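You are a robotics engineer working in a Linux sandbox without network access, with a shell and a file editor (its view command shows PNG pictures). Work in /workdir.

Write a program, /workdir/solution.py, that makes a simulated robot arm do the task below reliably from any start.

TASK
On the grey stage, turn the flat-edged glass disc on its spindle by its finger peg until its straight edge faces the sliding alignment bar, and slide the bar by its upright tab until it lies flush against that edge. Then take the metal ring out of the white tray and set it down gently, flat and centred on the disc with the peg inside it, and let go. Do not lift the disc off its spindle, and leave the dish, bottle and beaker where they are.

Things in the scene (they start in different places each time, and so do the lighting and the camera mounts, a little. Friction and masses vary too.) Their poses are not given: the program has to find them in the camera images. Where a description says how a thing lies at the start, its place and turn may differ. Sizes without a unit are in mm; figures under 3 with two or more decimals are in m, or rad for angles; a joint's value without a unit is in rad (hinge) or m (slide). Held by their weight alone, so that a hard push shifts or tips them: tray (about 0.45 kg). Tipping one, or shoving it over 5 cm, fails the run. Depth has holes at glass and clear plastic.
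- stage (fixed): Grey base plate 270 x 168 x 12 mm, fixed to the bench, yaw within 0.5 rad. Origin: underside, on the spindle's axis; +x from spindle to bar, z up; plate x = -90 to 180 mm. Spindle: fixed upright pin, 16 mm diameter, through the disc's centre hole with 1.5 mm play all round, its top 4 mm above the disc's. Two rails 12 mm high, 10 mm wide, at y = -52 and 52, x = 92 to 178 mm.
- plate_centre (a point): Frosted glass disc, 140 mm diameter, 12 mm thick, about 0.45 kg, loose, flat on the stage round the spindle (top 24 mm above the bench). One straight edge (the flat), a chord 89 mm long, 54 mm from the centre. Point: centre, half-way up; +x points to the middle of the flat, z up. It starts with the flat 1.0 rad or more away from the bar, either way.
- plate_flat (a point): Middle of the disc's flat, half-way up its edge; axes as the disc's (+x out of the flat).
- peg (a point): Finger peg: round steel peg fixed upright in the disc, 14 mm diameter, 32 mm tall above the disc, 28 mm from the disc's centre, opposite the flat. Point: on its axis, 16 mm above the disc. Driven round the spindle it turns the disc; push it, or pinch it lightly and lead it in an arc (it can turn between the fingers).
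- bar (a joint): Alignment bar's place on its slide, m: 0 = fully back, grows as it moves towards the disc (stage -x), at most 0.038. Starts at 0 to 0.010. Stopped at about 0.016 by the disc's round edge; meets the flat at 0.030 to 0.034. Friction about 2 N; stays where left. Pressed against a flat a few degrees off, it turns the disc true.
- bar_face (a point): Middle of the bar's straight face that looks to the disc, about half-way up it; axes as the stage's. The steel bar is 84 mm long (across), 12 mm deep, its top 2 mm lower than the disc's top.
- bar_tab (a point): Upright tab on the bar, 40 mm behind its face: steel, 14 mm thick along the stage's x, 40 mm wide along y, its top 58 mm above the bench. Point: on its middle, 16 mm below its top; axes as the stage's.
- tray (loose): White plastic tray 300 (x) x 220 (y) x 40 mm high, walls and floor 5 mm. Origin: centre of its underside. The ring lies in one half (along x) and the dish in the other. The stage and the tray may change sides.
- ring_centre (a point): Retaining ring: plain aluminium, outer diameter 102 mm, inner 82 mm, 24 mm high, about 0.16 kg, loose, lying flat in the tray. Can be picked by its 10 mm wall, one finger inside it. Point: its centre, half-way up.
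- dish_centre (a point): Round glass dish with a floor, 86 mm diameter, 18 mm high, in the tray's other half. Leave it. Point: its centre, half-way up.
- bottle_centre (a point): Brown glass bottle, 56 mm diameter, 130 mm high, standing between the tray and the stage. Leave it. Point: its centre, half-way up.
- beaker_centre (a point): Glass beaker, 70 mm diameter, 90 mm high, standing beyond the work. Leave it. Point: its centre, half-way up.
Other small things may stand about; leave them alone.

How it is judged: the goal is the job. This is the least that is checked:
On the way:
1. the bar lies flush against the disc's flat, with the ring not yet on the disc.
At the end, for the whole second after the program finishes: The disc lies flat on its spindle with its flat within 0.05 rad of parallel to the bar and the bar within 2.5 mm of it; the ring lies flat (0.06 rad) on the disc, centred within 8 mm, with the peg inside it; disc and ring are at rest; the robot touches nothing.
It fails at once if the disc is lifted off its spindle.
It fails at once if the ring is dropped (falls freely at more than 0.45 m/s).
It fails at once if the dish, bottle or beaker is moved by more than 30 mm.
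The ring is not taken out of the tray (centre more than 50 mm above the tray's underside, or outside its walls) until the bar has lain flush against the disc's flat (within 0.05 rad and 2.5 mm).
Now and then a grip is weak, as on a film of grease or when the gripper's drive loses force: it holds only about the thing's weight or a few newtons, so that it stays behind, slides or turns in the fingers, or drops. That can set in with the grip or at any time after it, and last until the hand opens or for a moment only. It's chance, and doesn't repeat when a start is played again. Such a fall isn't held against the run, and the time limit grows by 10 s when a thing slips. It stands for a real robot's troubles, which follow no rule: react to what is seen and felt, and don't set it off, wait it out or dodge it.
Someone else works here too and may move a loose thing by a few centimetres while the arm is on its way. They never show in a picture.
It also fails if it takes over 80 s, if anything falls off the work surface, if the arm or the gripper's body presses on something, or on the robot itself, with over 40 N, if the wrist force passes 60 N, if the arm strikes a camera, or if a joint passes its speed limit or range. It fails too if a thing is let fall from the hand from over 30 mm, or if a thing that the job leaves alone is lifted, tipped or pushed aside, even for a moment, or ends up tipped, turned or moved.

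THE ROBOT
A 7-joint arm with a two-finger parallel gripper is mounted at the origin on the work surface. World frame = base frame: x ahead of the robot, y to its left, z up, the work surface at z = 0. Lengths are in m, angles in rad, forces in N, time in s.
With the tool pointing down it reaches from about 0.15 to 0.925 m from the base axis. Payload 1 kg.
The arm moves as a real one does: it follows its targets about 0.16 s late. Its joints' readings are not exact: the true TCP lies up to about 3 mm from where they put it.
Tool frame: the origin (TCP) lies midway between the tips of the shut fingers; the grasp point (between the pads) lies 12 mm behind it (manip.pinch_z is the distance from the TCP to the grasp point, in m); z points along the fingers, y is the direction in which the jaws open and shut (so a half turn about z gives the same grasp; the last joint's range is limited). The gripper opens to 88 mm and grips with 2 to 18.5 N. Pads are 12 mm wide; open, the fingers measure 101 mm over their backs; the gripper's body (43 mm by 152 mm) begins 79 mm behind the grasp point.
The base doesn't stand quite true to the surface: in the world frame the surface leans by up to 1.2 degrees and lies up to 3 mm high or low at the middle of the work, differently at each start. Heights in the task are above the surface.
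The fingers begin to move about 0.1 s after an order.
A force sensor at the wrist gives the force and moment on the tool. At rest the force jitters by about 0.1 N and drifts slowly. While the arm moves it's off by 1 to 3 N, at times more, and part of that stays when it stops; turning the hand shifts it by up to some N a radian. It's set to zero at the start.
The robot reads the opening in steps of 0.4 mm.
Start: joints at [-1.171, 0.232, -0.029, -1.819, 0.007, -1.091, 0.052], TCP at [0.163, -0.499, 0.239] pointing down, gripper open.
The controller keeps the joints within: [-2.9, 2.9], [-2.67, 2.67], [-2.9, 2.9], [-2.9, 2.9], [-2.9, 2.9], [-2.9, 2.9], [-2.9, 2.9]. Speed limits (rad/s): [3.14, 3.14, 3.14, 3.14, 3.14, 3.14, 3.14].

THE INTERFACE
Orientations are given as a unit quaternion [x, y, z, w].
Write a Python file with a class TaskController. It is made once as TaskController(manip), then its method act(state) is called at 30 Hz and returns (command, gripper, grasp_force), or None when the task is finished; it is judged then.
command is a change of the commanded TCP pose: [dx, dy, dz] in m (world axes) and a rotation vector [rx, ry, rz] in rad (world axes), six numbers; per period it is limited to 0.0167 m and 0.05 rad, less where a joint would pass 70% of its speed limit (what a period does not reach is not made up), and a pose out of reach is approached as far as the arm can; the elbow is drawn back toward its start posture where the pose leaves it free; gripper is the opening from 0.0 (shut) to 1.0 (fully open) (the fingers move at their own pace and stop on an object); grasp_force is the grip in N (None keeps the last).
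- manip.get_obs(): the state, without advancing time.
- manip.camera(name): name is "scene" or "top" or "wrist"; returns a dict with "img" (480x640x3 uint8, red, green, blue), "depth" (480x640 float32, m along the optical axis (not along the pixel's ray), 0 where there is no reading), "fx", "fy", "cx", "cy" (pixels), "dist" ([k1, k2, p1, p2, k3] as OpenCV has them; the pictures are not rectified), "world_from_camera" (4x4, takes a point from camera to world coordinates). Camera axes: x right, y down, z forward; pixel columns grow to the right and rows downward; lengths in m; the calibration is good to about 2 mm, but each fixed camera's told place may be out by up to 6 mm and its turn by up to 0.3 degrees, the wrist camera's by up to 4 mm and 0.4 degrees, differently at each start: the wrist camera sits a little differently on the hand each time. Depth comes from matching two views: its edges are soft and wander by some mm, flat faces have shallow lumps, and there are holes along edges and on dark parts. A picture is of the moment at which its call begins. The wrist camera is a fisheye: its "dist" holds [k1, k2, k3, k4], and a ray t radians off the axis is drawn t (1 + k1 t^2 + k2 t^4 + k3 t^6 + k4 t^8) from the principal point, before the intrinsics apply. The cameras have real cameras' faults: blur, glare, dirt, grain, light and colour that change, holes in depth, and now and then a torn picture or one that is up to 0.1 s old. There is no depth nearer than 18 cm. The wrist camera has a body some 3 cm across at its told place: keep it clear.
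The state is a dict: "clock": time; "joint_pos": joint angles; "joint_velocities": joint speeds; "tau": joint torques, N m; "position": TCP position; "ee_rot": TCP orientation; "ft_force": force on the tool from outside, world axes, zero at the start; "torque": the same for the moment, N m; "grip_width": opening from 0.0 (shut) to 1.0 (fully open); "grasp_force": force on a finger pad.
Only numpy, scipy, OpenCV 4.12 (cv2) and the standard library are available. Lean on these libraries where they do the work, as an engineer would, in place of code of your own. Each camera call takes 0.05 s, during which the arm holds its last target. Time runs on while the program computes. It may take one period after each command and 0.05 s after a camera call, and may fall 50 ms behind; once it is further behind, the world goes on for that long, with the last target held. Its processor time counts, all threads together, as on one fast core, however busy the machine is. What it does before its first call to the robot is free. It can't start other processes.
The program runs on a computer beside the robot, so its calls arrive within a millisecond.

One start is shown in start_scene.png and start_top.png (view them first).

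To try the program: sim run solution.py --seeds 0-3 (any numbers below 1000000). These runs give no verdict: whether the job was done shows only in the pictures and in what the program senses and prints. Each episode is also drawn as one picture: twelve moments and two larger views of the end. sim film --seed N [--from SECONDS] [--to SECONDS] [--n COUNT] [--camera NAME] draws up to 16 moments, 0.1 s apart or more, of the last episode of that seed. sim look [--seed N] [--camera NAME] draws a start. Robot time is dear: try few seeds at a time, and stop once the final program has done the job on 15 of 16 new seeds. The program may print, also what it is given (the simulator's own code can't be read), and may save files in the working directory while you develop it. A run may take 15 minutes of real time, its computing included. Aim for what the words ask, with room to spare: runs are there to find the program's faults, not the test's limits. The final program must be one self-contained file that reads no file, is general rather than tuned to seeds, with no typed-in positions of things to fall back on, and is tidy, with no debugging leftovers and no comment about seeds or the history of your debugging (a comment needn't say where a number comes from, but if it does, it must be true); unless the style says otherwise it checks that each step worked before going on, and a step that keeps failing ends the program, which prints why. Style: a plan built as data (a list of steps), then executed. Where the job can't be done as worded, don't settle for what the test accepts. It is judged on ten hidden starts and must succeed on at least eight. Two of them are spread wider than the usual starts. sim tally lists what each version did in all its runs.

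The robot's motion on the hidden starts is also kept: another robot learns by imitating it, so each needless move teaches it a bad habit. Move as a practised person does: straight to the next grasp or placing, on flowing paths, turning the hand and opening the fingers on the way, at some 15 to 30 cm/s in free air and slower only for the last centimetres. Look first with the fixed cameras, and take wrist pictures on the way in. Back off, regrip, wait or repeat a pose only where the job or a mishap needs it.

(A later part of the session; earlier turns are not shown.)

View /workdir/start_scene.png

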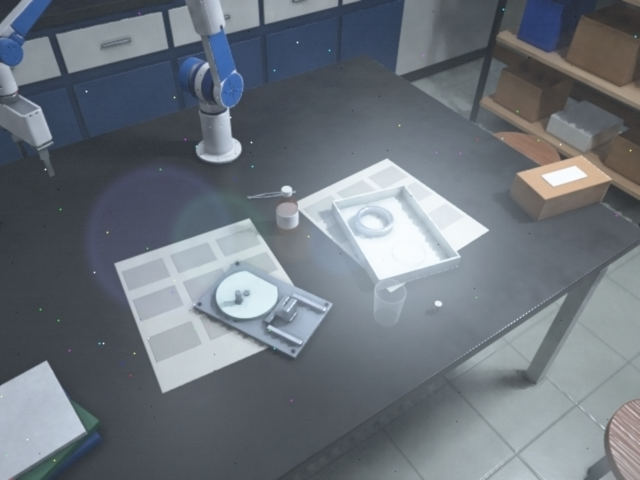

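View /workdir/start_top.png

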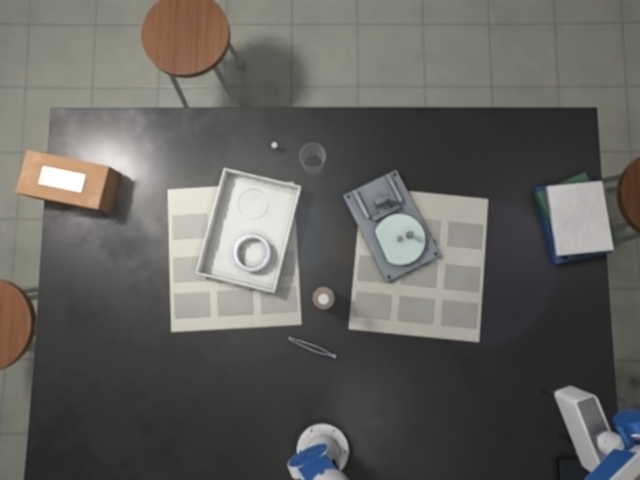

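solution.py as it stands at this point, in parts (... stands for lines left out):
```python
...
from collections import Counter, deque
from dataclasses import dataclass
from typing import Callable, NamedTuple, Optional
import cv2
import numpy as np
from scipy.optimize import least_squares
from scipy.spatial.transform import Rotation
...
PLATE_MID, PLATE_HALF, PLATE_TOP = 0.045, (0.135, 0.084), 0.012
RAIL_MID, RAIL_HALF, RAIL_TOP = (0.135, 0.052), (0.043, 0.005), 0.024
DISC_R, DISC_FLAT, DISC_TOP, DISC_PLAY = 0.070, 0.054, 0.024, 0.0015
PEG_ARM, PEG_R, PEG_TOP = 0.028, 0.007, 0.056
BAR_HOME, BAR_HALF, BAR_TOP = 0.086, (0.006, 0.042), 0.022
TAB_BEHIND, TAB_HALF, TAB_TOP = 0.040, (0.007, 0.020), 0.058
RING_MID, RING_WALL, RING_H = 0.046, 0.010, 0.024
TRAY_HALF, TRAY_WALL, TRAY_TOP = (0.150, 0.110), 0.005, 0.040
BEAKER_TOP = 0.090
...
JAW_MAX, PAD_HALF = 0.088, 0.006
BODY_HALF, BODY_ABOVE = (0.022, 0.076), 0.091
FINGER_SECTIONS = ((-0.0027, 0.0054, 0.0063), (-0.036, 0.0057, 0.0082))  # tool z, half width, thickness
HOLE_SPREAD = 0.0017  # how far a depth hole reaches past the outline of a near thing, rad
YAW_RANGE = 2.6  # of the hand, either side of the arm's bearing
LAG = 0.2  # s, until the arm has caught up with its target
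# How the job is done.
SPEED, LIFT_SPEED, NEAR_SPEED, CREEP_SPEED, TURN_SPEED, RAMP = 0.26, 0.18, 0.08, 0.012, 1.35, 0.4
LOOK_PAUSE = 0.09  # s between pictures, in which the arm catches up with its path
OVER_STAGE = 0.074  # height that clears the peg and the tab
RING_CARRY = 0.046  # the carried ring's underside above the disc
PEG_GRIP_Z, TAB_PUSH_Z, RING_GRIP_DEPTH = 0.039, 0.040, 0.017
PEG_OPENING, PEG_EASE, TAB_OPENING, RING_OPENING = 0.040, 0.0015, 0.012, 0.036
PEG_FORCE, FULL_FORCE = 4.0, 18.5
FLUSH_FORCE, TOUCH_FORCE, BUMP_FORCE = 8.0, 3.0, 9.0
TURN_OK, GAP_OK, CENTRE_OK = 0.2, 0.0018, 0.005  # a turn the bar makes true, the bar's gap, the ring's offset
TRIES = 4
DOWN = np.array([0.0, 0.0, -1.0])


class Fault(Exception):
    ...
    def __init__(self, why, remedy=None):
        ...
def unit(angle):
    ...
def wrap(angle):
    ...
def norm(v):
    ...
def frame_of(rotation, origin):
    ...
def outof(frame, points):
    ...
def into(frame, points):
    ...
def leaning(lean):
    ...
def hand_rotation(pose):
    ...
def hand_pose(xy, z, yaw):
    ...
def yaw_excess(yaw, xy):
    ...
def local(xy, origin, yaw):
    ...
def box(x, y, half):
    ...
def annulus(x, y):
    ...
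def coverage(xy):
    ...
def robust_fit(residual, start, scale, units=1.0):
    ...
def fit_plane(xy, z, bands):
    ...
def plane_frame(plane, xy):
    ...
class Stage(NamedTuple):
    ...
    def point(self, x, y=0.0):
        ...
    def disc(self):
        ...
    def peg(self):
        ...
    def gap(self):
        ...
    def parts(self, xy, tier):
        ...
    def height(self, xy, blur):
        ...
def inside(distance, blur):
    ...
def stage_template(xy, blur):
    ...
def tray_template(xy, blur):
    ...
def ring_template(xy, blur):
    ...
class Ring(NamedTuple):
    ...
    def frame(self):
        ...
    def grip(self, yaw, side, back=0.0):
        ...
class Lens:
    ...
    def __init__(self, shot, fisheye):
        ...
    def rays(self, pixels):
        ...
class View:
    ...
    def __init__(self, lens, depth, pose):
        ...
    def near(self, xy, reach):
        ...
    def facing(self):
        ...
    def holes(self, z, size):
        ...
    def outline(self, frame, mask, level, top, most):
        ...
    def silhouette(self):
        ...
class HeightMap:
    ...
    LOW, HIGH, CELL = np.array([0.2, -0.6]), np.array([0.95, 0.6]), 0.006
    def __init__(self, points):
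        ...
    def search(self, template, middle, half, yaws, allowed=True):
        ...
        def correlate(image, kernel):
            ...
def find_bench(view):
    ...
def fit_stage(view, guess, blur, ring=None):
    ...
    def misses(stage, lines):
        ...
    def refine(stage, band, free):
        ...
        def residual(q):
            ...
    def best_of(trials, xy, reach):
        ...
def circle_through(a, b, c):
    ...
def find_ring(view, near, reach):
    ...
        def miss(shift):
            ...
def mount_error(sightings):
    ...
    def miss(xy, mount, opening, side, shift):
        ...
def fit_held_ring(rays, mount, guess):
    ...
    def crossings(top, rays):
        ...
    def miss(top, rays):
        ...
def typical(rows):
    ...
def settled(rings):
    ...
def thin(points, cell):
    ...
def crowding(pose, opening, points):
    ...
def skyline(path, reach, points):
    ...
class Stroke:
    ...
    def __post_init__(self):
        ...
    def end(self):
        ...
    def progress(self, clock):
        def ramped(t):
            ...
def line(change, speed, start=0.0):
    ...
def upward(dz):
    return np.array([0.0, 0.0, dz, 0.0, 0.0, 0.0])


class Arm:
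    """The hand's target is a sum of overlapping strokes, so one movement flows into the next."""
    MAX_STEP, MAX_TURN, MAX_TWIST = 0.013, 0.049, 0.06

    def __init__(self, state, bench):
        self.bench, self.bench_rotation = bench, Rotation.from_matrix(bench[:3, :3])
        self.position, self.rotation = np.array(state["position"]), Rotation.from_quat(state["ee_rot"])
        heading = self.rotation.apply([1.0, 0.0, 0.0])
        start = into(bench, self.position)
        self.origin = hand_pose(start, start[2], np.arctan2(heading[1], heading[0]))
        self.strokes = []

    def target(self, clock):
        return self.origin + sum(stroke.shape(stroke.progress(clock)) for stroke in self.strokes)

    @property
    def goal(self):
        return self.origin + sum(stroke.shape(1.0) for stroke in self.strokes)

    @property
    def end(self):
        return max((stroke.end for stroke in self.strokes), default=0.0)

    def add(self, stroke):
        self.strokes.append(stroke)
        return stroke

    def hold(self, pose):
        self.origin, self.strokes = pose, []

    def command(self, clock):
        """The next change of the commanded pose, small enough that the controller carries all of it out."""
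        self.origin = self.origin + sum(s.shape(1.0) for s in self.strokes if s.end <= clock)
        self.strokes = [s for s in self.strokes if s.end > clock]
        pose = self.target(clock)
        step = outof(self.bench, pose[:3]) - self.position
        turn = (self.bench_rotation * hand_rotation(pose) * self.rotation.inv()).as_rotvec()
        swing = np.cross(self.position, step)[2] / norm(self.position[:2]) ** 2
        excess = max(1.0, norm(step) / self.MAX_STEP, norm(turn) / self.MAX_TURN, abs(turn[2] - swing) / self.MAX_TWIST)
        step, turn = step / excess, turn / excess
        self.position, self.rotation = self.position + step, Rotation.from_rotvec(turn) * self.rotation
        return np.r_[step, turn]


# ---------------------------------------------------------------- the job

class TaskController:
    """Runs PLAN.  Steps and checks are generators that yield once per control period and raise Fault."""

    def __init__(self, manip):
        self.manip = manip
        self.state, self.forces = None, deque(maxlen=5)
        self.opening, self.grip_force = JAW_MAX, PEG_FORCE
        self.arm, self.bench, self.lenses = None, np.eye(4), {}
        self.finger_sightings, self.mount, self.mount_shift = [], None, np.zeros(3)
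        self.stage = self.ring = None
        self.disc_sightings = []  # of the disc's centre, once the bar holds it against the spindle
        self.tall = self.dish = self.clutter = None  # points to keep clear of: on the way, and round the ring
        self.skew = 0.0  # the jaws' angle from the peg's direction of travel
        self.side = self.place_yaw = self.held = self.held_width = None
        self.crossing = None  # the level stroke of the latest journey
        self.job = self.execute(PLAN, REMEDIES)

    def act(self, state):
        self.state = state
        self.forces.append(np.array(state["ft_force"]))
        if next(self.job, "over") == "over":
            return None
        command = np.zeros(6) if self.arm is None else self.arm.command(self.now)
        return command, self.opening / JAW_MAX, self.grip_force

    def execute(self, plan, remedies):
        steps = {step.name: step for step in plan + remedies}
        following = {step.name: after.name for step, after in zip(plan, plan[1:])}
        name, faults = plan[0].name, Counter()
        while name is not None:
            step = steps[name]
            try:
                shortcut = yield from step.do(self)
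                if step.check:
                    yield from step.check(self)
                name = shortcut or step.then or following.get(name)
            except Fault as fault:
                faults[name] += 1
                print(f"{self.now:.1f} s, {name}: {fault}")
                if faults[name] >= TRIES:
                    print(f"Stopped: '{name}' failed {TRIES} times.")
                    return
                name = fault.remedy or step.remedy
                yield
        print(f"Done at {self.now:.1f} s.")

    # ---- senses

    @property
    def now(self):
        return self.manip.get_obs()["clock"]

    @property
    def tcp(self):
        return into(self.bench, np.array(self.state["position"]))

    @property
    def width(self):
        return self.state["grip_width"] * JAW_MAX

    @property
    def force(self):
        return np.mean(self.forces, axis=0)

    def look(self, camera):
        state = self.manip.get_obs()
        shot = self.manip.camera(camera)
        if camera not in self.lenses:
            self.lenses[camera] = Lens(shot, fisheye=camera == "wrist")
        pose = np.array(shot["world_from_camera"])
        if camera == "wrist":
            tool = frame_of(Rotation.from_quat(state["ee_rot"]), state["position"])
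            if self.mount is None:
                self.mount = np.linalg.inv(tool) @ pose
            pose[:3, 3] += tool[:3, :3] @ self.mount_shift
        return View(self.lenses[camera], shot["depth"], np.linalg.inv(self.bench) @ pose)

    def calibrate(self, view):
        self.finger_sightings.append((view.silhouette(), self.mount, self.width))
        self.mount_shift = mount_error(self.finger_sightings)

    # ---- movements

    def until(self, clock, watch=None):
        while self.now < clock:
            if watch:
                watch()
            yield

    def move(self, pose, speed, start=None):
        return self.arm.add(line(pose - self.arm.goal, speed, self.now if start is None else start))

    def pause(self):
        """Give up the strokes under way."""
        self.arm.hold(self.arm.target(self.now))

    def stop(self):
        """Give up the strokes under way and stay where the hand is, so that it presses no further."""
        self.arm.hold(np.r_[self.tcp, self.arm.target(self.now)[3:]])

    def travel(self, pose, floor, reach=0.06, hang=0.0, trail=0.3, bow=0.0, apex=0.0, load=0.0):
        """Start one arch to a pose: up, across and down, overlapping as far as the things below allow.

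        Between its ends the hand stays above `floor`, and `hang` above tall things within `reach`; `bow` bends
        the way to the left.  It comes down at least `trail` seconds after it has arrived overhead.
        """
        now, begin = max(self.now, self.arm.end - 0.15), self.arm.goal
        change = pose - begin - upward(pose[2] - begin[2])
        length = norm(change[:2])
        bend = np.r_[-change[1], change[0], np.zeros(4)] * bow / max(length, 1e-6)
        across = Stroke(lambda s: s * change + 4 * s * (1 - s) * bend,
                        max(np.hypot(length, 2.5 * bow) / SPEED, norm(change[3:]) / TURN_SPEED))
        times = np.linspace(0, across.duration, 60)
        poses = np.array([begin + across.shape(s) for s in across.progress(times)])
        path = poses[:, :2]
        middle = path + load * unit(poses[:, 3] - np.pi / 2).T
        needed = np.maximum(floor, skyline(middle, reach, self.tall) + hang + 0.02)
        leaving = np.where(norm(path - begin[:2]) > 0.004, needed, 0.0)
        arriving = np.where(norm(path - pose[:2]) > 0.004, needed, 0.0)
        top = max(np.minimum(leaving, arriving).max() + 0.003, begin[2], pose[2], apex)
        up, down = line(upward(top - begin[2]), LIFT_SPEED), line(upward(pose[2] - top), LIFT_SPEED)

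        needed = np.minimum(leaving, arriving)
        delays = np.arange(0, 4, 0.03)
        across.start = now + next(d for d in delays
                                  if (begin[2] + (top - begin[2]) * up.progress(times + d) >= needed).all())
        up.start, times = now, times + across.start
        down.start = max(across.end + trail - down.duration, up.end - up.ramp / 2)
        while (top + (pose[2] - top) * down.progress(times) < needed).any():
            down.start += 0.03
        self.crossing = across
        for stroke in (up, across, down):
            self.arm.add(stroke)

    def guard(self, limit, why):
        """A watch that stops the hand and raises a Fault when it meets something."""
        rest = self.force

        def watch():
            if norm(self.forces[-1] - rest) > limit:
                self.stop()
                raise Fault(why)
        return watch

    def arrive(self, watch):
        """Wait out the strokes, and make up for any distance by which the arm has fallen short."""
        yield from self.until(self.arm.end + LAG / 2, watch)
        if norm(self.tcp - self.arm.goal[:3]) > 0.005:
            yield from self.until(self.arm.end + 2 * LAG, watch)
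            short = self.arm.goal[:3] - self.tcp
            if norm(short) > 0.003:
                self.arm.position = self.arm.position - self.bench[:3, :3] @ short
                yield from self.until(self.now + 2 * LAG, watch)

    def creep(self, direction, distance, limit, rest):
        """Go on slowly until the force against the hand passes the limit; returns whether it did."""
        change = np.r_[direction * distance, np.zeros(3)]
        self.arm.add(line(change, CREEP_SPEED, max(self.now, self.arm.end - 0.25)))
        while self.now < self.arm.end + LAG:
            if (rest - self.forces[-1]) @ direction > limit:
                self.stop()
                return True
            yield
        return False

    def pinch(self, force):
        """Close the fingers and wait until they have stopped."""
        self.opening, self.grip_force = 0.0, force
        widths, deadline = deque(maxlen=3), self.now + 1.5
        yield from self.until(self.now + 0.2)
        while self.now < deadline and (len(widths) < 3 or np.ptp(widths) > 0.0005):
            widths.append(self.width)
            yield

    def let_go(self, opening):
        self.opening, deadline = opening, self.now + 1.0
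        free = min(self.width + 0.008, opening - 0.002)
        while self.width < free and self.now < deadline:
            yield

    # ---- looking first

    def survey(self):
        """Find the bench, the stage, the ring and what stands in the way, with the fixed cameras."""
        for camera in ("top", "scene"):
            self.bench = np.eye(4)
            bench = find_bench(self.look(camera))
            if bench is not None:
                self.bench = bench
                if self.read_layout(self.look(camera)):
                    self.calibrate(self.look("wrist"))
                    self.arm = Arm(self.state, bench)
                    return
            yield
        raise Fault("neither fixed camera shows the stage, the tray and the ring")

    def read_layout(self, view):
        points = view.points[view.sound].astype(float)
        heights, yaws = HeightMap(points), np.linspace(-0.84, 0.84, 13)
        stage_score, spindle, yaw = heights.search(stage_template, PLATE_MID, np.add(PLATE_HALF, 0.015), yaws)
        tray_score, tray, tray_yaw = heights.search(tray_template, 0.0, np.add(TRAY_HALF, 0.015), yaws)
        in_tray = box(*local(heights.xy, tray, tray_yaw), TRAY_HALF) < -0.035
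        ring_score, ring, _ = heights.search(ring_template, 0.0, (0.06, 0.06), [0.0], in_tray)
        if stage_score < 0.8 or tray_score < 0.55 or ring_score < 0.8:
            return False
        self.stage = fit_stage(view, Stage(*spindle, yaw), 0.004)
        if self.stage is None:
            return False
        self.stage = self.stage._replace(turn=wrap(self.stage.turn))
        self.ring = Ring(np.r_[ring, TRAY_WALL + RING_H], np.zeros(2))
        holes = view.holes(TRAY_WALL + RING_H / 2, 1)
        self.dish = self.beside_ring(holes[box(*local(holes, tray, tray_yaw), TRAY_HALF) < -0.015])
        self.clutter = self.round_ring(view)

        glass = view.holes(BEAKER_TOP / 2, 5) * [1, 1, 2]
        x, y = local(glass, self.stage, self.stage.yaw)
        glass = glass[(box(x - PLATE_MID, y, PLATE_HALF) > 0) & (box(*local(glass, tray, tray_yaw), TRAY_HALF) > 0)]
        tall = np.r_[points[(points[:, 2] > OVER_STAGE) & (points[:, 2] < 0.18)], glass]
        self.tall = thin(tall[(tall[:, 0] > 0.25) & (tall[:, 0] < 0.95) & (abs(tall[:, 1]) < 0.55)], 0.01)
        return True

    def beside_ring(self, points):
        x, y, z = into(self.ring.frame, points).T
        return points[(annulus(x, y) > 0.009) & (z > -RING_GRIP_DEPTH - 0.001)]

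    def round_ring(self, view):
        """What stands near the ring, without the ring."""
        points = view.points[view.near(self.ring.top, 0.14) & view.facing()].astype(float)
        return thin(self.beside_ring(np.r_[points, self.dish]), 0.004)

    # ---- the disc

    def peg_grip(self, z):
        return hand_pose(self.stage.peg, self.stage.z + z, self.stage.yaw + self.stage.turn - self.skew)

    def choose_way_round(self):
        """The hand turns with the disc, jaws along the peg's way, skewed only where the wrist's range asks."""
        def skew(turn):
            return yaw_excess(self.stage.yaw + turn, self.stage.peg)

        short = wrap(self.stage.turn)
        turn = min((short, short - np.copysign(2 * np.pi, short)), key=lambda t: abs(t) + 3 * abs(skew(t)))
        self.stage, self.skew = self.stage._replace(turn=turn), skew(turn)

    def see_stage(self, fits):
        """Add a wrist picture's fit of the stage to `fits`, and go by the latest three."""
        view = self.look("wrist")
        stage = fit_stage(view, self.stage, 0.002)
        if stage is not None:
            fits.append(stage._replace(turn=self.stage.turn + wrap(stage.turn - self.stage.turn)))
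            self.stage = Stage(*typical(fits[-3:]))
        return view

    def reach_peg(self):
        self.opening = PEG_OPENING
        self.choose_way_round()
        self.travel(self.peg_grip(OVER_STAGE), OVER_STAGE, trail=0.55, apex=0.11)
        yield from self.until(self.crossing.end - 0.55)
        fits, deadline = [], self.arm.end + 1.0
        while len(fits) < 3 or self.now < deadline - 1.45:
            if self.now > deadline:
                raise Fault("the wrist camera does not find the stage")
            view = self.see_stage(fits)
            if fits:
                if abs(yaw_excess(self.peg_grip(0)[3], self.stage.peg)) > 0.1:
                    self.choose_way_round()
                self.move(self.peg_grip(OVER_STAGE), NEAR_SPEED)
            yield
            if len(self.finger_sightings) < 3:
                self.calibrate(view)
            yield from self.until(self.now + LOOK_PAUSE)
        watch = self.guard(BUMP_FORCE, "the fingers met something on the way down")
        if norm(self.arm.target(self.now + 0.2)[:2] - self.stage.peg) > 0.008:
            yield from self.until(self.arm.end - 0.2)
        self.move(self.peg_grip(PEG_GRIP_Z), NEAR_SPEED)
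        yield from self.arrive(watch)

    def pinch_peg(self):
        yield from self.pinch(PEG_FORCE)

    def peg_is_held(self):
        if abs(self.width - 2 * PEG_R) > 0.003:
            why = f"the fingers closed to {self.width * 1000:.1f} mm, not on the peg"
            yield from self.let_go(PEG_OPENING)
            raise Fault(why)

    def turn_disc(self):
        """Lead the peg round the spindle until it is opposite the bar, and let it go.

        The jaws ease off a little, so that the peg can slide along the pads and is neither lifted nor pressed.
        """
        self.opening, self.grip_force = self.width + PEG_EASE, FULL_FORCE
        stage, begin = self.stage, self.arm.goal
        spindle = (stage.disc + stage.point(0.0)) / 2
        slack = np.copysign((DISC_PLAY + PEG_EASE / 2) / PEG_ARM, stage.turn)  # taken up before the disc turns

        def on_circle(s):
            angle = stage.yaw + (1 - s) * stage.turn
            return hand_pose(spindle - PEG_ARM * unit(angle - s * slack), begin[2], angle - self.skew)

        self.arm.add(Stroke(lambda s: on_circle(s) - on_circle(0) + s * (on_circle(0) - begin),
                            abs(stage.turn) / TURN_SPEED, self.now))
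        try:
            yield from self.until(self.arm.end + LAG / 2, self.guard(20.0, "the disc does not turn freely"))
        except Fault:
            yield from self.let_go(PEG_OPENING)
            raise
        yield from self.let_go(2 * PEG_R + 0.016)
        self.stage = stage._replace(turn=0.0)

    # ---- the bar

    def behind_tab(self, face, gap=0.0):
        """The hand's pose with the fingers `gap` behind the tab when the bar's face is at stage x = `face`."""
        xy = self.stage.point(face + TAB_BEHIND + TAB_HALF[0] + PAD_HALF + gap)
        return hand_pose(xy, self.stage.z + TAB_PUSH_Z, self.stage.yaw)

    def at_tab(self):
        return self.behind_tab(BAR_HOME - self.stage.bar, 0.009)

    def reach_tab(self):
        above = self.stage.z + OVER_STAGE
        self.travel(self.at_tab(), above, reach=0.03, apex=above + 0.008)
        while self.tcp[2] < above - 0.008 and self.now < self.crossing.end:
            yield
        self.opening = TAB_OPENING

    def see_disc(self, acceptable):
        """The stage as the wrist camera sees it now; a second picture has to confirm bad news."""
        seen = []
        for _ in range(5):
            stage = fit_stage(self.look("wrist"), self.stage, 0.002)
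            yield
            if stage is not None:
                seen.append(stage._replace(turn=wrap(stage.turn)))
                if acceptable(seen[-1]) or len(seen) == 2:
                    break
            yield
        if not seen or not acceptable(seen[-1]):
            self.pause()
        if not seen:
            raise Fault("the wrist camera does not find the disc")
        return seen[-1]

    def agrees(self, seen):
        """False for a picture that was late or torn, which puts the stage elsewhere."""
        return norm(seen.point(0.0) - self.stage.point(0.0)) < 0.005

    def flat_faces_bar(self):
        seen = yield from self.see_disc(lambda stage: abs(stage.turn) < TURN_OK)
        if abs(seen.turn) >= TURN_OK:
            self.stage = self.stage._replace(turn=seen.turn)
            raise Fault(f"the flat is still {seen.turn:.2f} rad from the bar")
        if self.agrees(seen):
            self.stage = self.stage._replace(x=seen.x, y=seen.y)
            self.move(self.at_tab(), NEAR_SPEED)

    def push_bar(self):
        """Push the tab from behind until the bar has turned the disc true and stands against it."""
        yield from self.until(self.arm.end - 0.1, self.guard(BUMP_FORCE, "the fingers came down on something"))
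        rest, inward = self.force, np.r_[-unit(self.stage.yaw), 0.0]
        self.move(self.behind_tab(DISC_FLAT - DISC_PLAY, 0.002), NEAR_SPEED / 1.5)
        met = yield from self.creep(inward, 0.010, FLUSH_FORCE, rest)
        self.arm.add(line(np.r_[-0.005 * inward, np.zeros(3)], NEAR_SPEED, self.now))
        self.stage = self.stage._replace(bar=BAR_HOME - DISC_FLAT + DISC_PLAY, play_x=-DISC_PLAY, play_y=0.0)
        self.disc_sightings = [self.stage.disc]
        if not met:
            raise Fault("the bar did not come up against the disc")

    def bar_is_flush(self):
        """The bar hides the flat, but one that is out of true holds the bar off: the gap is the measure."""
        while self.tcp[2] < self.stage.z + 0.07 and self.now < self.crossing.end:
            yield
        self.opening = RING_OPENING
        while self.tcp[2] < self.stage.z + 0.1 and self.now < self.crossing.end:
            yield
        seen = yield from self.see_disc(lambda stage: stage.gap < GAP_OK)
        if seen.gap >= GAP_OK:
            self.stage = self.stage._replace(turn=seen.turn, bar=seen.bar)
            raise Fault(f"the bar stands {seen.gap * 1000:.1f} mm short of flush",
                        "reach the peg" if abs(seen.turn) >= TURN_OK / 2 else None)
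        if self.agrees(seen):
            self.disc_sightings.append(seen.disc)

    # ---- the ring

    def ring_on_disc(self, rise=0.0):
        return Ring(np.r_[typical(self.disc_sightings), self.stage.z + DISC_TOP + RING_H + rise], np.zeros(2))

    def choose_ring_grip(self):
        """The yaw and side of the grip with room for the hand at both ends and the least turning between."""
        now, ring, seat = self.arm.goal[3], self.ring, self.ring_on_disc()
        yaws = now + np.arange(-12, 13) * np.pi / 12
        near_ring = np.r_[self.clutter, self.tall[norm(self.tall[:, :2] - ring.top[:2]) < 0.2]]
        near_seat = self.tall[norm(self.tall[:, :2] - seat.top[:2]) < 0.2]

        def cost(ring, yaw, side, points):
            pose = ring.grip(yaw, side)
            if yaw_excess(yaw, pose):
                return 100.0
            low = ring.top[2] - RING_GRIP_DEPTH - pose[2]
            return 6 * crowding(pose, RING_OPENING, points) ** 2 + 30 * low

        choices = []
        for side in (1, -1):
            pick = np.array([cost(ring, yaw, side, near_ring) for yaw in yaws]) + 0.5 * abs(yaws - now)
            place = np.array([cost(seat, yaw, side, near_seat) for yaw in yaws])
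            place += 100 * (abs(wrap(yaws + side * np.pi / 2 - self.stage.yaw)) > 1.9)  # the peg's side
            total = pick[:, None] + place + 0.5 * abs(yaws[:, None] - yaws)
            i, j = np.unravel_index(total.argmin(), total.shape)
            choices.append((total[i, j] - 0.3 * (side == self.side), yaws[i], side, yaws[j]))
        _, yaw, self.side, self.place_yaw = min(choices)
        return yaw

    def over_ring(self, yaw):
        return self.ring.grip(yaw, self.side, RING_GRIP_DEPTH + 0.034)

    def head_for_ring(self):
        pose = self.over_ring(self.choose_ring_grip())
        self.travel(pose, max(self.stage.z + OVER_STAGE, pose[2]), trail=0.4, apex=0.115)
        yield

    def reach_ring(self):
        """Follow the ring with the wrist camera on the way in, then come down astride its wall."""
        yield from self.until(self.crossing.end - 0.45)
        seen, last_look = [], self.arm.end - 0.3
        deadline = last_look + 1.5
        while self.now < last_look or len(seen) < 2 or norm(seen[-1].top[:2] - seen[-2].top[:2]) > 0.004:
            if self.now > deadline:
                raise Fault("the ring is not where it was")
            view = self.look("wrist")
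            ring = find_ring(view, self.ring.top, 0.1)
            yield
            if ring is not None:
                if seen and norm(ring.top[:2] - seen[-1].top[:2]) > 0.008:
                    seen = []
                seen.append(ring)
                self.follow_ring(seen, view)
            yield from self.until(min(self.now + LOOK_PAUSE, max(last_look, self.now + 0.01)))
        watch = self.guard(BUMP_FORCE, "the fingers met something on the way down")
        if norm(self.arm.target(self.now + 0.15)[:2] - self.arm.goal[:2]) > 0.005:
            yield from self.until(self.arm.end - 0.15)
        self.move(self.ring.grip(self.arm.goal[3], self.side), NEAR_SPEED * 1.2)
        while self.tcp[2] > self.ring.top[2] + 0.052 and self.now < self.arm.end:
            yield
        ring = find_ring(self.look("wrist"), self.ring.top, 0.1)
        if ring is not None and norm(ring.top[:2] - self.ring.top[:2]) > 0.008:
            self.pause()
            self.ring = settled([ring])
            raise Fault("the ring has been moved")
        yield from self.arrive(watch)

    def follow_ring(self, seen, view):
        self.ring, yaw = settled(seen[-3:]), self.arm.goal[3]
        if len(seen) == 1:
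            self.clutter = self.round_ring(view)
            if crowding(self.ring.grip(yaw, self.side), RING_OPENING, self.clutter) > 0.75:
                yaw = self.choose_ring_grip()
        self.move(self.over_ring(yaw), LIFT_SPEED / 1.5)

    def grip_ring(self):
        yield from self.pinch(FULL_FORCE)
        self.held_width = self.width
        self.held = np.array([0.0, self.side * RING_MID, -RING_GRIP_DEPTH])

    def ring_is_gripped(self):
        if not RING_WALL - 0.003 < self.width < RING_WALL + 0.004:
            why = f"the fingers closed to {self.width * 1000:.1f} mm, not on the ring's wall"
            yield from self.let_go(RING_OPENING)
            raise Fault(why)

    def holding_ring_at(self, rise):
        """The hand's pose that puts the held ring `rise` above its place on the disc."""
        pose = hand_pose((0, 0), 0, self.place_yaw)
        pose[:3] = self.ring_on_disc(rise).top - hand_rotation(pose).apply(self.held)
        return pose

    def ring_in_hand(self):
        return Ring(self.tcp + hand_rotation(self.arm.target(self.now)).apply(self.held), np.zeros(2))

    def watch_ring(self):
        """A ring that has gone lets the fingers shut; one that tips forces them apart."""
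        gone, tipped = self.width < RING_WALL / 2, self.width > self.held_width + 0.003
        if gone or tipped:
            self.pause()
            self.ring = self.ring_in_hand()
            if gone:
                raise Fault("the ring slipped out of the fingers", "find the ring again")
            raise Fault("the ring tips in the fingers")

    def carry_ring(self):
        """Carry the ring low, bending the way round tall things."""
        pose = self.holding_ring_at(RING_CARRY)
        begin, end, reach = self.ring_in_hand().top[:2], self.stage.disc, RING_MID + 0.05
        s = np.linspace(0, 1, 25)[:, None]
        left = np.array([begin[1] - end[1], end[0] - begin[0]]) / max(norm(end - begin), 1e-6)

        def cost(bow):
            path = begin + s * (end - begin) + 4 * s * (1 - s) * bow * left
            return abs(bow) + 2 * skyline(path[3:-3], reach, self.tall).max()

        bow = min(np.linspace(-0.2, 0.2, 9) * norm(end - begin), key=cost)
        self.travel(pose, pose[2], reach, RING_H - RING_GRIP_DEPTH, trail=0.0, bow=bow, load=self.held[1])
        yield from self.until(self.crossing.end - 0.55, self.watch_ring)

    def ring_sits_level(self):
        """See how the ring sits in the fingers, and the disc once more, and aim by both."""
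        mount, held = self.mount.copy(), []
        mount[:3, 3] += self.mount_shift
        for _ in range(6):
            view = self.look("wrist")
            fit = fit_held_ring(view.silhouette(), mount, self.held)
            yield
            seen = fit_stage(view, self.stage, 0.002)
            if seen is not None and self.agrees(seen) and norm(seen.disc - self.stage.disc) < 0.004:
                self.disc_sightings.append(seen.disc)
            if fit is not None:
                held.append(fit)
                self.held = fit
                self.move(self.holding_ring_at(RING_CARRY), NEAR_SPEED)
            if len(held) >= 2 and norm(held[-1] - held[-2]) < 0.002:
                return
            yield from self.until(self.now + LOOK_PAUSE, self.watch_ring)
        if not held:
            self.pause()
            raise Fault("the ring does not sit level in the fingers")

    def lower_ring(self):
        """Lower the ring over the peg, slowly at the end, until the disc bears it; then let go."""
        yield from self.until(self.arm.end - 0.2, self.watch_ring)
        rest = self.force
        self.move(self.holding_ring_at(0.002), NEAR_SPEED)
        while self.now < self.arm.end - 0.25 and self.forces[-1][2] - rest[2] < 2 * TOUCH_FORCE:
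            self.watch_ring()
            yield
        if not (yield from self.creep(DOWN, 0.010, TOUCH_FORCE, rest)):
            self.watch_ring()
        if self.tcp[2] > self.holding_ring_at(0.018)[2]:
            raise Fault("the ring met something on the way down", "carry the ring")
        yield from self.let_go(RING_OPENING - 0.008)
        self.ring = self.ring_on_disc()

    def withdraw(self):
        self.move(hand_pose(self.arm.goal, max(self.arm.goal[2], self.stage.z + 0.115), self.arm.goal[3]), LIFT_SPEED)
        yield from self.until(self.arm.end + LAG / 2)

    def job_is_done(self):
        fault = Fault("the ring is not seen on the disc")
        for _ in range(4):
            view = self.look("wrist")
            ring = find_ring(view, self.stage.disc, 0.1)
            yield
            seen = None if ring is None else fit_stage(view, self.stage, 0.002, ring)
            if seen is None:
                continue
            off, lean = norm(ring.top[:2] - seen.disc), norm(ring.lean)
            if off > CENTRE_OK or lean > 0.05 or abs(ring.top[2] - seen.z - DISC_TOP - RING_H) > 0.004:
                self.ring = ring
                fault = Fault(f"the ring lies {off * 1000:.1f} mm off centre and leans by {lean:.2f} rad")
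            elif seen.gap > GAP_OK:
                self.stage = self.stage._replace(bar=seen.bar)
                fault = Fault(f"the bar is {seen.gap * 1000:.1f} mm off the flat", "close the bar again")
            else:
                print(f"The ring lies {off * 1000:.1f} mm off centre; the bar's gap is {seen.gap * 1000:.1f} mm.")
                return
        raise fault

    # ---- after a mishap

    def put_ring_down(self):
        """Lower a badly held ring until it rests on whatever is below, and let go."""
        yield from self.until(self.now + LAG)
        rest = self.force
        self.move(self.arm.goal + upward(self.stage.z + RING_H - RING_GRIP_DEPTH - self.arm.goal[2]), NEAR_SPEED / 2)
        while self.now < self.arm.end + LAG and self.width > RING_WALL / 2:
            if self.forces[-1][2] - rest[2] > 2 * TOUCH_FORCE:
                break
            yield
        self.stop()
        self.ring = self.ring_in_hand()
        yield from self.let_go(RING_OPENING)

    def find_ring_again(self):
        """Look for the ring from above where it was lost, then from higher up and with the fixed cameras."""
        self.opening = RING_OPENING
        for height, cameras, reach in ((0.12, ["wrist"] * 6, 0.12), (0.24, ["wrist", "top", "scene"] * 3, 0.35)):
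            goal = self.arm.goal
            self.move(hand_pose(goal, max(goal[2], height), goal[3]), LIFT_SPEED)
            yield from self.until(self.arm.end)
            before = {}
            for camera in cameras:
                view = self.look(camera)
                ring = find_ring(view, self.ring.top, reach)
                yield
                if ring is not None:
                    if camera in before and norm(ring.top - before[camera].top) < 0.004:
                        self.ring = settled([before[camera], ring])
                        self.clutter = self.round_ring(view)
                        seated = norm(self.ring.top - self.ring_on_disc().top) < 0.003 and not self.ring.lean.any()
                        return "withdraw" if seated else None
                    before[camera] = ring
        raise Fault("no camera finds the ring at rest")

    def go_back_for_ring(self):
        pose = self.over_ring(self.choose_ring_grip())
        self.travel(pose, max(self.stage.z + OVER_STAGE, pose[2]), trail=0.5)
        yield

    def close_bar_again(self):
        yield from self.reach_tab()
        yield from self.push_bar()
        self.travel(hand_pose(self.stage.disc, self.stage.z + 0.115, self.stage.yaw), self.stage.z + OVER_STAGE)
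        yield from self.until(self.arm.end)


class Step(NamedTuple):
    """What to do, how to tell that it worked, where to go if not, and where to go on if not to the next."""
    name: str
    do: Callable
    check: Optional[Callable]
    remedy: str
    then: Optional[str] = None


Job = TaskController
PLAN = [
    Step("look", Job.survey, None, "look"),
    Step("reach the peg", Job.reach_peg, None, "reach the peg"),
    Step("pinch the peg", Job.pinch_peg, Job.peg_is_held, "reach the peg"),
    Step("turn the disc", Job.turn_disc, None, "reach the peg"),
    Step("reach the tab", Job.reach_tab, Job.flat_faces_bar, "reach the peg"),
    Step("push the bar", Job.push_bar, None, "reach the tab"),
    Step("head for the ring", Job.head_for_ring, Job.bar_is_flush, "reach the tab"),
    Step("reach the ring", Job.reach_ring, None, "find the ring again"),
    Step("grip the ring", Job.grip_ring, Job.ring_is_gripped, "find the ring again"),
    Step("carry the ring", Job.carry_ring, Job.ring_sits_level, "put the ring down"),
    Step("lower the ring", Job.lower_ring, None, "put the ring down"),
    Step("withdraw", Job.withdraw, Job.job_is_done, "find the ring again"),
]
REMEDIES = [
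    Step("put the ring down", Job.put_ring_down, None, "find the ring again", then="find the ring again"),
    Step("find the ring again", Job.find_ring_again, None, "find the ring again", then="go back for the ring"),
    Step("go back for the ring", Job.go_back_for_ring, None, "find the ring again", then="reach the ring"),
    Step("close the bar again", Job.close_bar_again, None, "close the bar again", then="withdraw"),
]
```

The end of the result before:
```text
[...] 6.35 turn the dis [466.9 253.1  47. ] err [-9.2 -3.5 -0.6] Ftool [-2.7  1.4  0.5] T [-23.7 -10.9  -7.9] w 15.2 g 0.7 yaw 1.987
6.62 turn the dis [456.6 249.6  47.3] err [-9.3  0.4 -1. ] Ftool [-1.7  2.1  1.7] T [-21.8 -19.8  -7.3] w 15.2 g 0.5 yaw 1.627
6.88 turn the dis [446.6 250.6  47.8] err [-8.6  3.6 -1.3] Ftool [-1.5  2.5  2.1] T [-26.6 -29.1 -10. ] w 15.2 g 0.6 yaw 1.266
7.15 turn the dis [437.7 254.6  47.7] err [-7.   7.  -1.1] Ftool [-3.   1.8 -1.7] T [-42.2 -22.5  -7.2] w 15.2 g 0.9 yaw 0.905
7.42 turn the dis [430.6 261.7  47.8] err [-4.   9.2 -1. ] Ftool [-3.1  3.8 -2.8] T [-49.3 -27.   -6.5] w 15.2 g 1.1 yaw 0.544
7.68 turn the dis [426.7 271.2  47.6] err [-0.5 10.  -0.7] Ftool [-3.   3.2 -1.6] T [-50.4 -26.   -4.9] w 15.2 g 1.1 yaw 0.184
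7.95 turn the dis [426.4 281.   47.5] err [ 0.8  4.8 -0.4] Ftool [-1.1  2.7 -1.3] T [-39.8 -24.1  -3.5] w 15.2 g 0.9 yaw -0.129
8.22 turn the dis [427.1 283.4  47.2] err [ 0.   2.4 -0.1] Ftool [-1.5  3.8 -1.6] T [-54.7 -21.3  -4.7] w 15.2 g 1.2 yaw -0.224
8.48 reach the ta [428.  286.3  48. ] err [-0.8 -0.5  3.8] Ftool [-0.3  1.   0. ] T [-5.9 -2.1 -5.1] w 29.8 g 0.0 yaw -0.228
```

```bash
cd /workdir; python3 - <<'E'
s=open('/workdir/solution.py').read()
def rep(a,b):
    global s
    assert s.count(a)==1,a
    s=s.replace(a,b)
rep("self.opening, self.grip_force = self.width + PEG_EASE, FULL_FORCE","self.opening = self.width + PEG_EASE")
rep("slack = np.copysign((DISC_PLAY + PEG_EASE / 2) / PEG_ARM, stage.turn)  # taken up before the disc turns","slack = np.copysign(PEG_SLACK / PEG_ARM, stage.turn)")
rep("PEG_FORCE, FULL_FORCE = 4.0, 18.5","PEG_SLACK = 0.0034  # by which the peg trails the hand: play in the spindle and the jaws, and the arm's give\nPEG_FORCE, RING_FORCE = 5.0, 18.5")
s=s.replace("FULL_FORCE","RING_FORCE")
open('/workdir/solution.py','w').write(s)
E
cat > hook.py <<'E'
def HOOK(s,st,r):
    h=s.hook
    if 'mode' not in h and s.stage is not None:
        h['mode'],h['f']=min(MODES.items(),key=lambda kv:np.hypot(kv[0][0]-s.stage.x*1000,kv[0][1]-s.stage.y*1000))[1]; print('MODE',h)
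    if h.get('mode')=='shift' and s.cur=='push the bar' and 'done' not in h:
        h['done']=1; s.ring=s.ring._replace(top=s.ring.top+[.03,-.03,0])
    if h.get('mode') in('weak','open') and 'done' not in h:
        if s.cur=='carry the ring' and 'p0' not in h: h['p0']=s.tcp.copy()
        if 'p0' in h and s.cur in('carry the ring','lower the ring') and norm((s.tcp-h['p0'])[:2])>h['f']*norm((s.holding_ring_at(0)[:3]-h['p0'])[:2]) : h.setdefault('t',st['clock'])
        if 't' in h:
            if h['mode']=='weak':
                if r[1]>0: h['done']=1
                return r[0],r[1],2.
            if st['clock']<h['t']+.12: return r[0],.25,r[2]
            h['done']=1
    return r
MODES={(462,-225):('weak',.2),(500,100):('weak',.55),(457,-217):('open',.8),(529,157):('weak',.97),(521,-279):('shift',0),(454,277):('open',.12),(508,-107):('open',.98),(438,196):('weak',.75)}
E
cat solution.py devtail.py hook.py | sed 's/^VERB=True/VERB=False/' > dev.py; sim run dev.py --seeds 0-4 | grep -v 'peg\|the tab\|the disc w\|the bar w\|look\|printed' | cut -c1-170
```

```text
seed 0: ran (23.55 s, 0.2 s of it while the program computed)
  peaks (forces smoothed over 0.04 s; joint_speed as a share of its limit): {'wrist_N': 12.9, 'joint_speed': 0.44}
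    MODE {'mode': 'weak', 'f': 0.2}
    9.17 > head for the ring w=12.1 tcp=[ 552.9 -274.9   41.4]
    10.15 > reach the ring w=31.2 tcp=[ 559.9 -220.1  110.2]
    12.78 > grip the ring w=36.2 tcp=[557.2 157.5  13.4]
    13.18 > carry the ring w=8.9 tcp=[556.8 157.5  12.4]
    14.5 s, carry the ring: the ring tips in the fingers
    14.55 > put the ring down w=12.4 tcp=[522.4  32.4  81.7]
    15.08 > find the ring again w=12.1 tcp=[511.4  -5.1  81.7]
    15.85 > go back for the ring w=36.2 tcp=[512.   -5.1 119.7]
    15.88 > reach the ring w=36.2 tcp=[511.9  -5.1 119.8]
    17.60 > grip the ring w=36.2 tcp=[514.  -27.3   8.1]
    18.00 > carry the ring w=8.9 tcp=[514.4 -27.2   7.4]
    19.60 > lower the ring w=8.9 tcp=[ 459.3 -197.    82.1]
    21.20 > withdraw w=20.6 tcp=[ 441.4 -267.7   33.3]
    The ring lies 1.0 mm off centre; the bar's gap is -1.1 mm.
    Done at 22.2 s.
    /workdir/d/r_461_-225
seed 1: ran (29.87 s, 0.33 s of it while the program computed)
  peaks (forces smoothed over 0.04 s; joint_speed as a share of its limit): {'wrist_N': 29.63, 'joint_speed': 0.39}
    MODE {'mode': 'weak', 'f': 0.55}
    10.97 > head for the ring w=12.1 tcp=[595.8 145.3  50.3]
    11.98 > reach the ring w=33.7 tcp=[601.9  88.8 114.9]
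    13.95 > grip the ring w=36.2 tcp=[ 594.2 -126.4   23.7]
    14.35 > carry the ring w=9.9 tcp=[ 594.5 -126.4   23. ]
    16.1 s, carry the ring: the ring tips in the fingers
    16.12 > put the ring down w=14.5 tcp=[495.2  80.5  90.4]
    18.38 > find the ring again w=22.0 tcp=[479.9 116.2  32.7]
    19.45 > go back for the ring w=36.2 tcp=[478.4 116.5 118.9]
    19.48 > reach the ring w=36.2 tcp=[478.3 116.6 119.1]
    21.30 > grip the ring w=36.2 tcp=[486.1 122.2  41.5]
    21.70 > carry the ring w=8.9 tcp=[486.4 122.3  40.8]
    22.2 s, carry the ring: the ring slipped out of the fingers
    22.23 > find the ring again w=2.5 tcp=[485.8 122.6  65.7]
    22.97 > go back for the ring w=36.2 tcp=[486.  123.6 119.6]
    23.00 > reach the ring w=36.2 tcp=[485.9 123.6 119.8]
    24.53 > grip the ring w=36.2 tcp=[485.1 123.2  41.5]
    24.93 > carry the ring w=8.9 tcp=[485.3 123.4  40.8]
    25.80 > lower the ring w=8.9 tcp=[481.2 135.3  86. ]
    27.43 > withdraw w=20.6 tcp=[479.8 140.8  40.5]
    The ring lies 1.2 mm off centre; the bar's gap is -0.3 mm.
    Done at 28.5 s.
    /workdir/d/r_500_101
seed 2: ran (25.48 s, 0.2 s of it while the program computed)
  peaks (forces smoothed over 0.04 s; joint_speed as a share of its limit): {'wrist_N': 12.63, 'joint_speed': 0.39}
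    MODE {'mode': 'open', 'f': 0.8}
    10.87 > head for the ring w=12.1 tcp=[ 552.8 -261.    40.1]
    11.85 > reach the ring w=31.2 tcp=[ 573.  -208.8  109.4]
    14.48 > grip the ring w=36.2 tcp=[661.3 153.5  11.3]
    14.88 > carry the ring w=9.2 tcp=[661.7 153.5  10.7]
    17.32 > lower the ring w=9.2 tcp=[ 472.6 -193.2   80.2]
    17.5 s, lower the ring: the ring tips in the fingers
    17.52 > put the ring down w=18.8 tcp=[ 448.7 -236.2   83.2]
    17.92 > find the ring again w=12.1 tcp=[ 435.2 -256.2   83.5]
    18.68 > go back for the ring w=36.2 tcp=[ 436.8 -256.1  120.2]
    18.72 > reach the ring w=36.2 tcp=[ 436.6 -256.   120.3]
    20.63 > grip the ring w=36.2 tcp=[ 450.1 -241.5   57.1]
    21.03 > carry the ring w=8.9 tcp=[ 449.6 -242.1   56.3]
    21.53 > lower the ring w=8.9 tcp=[ 447.6 -244.3   72.8]
    23.13 > withdraw w=20.6 tcp=[ 437.  -257.4   30.6]
    The ring lies 0.9 mm off centre; the bar's gap is -0.6 mm.
    Done at 24.2 s.
    /workdir/d/r_457_-217
seed 3: ran (23.52 s, 0.19 s of it while the program computed)
  peaks (forces smoothed over 0.04 s; joint_speed as a share of its limit): {'wrist_N': 24.16, 'joint_speed': 0.39}
    MODE {'mode': 'weak', 'f': 0.97}
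    11.36 > head for the ring w=12.1 tcp=[633.6 165.9  40.3]
    12.34 > reach the ring w=31.2 tcp=[624.1 121.1 109.3]
    15.38 > grip the ring w=36.2 tcp=[ 464.3 -337.8   10.7]
    15.78 > carry the ring w=8.9 tcp=[ 464.6 -338.1    9.8]
    18.18 > lower the ring w=8.9 tcp=[531.5  38.9  80.9]
    18.5 s, lower the ring: the ring tips in the fingers
    18.57 > put the ring down w=13.5 tcp=[530.  109.1  78.7]
    20.64 > find the ring again w=20.6 tcp=[531.9 107.2  21.6]
    21.77 > withdraw w=36.2 tcp=[530.9 112.4 118.7]
    The ring lies 3.3 mm off centre; the bar's gap is -0.8 mm.
    Done at 22.2 s.
    /workdir/d/r_529_158
seed 4: ran (21.09 s, 0.23 s of it while the program computed)
  peaks (forces smoothed over 0.04 s; joint_speed as a share of its limit): {'wrist_N': 12.21, 'joint_speed': 0.39}
    MODE {'mode': 'shift', 'f': 0}
    10.79 > head for the ring w=12.1 tcp=[ 616.8 -322.3   49.4]
    11.81 > reach the ring w=33.7 tcp=[ 633.6 -267.5  114.3]
    14.54 > grip the ring w=36.2 tcp=[678.8 159.9  22.2]
    14.94 > carry the ring w=9.9 tcp=[679.1 160.   21.5]
    17.18 > lower the ring w=9.9 tcp=[ 561.9 -171.6   89.4]
    18.74 > withdraw w=21.3 tcp=[ 539.4 -235.5   39.7]
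    The ring lies 0.3 mm off centre; the bar's gap is -1.3 mm.
    Done at 19.8 s.
    /workdir/d/r_522_-279
seed 0 drawn, picture: /workdir/pics/film_35_0.png
seed 1 drawn, picture: /workdir/pics/film_35_1.png
seed 2 drawn, picture: /workdir/pics/film_35_2.png
seed 3 drawn, picture: /workdir/pics/film_35_3.png
seed 4 drawn, picture: /workdir/pics/film_35_4.png
5 run
```

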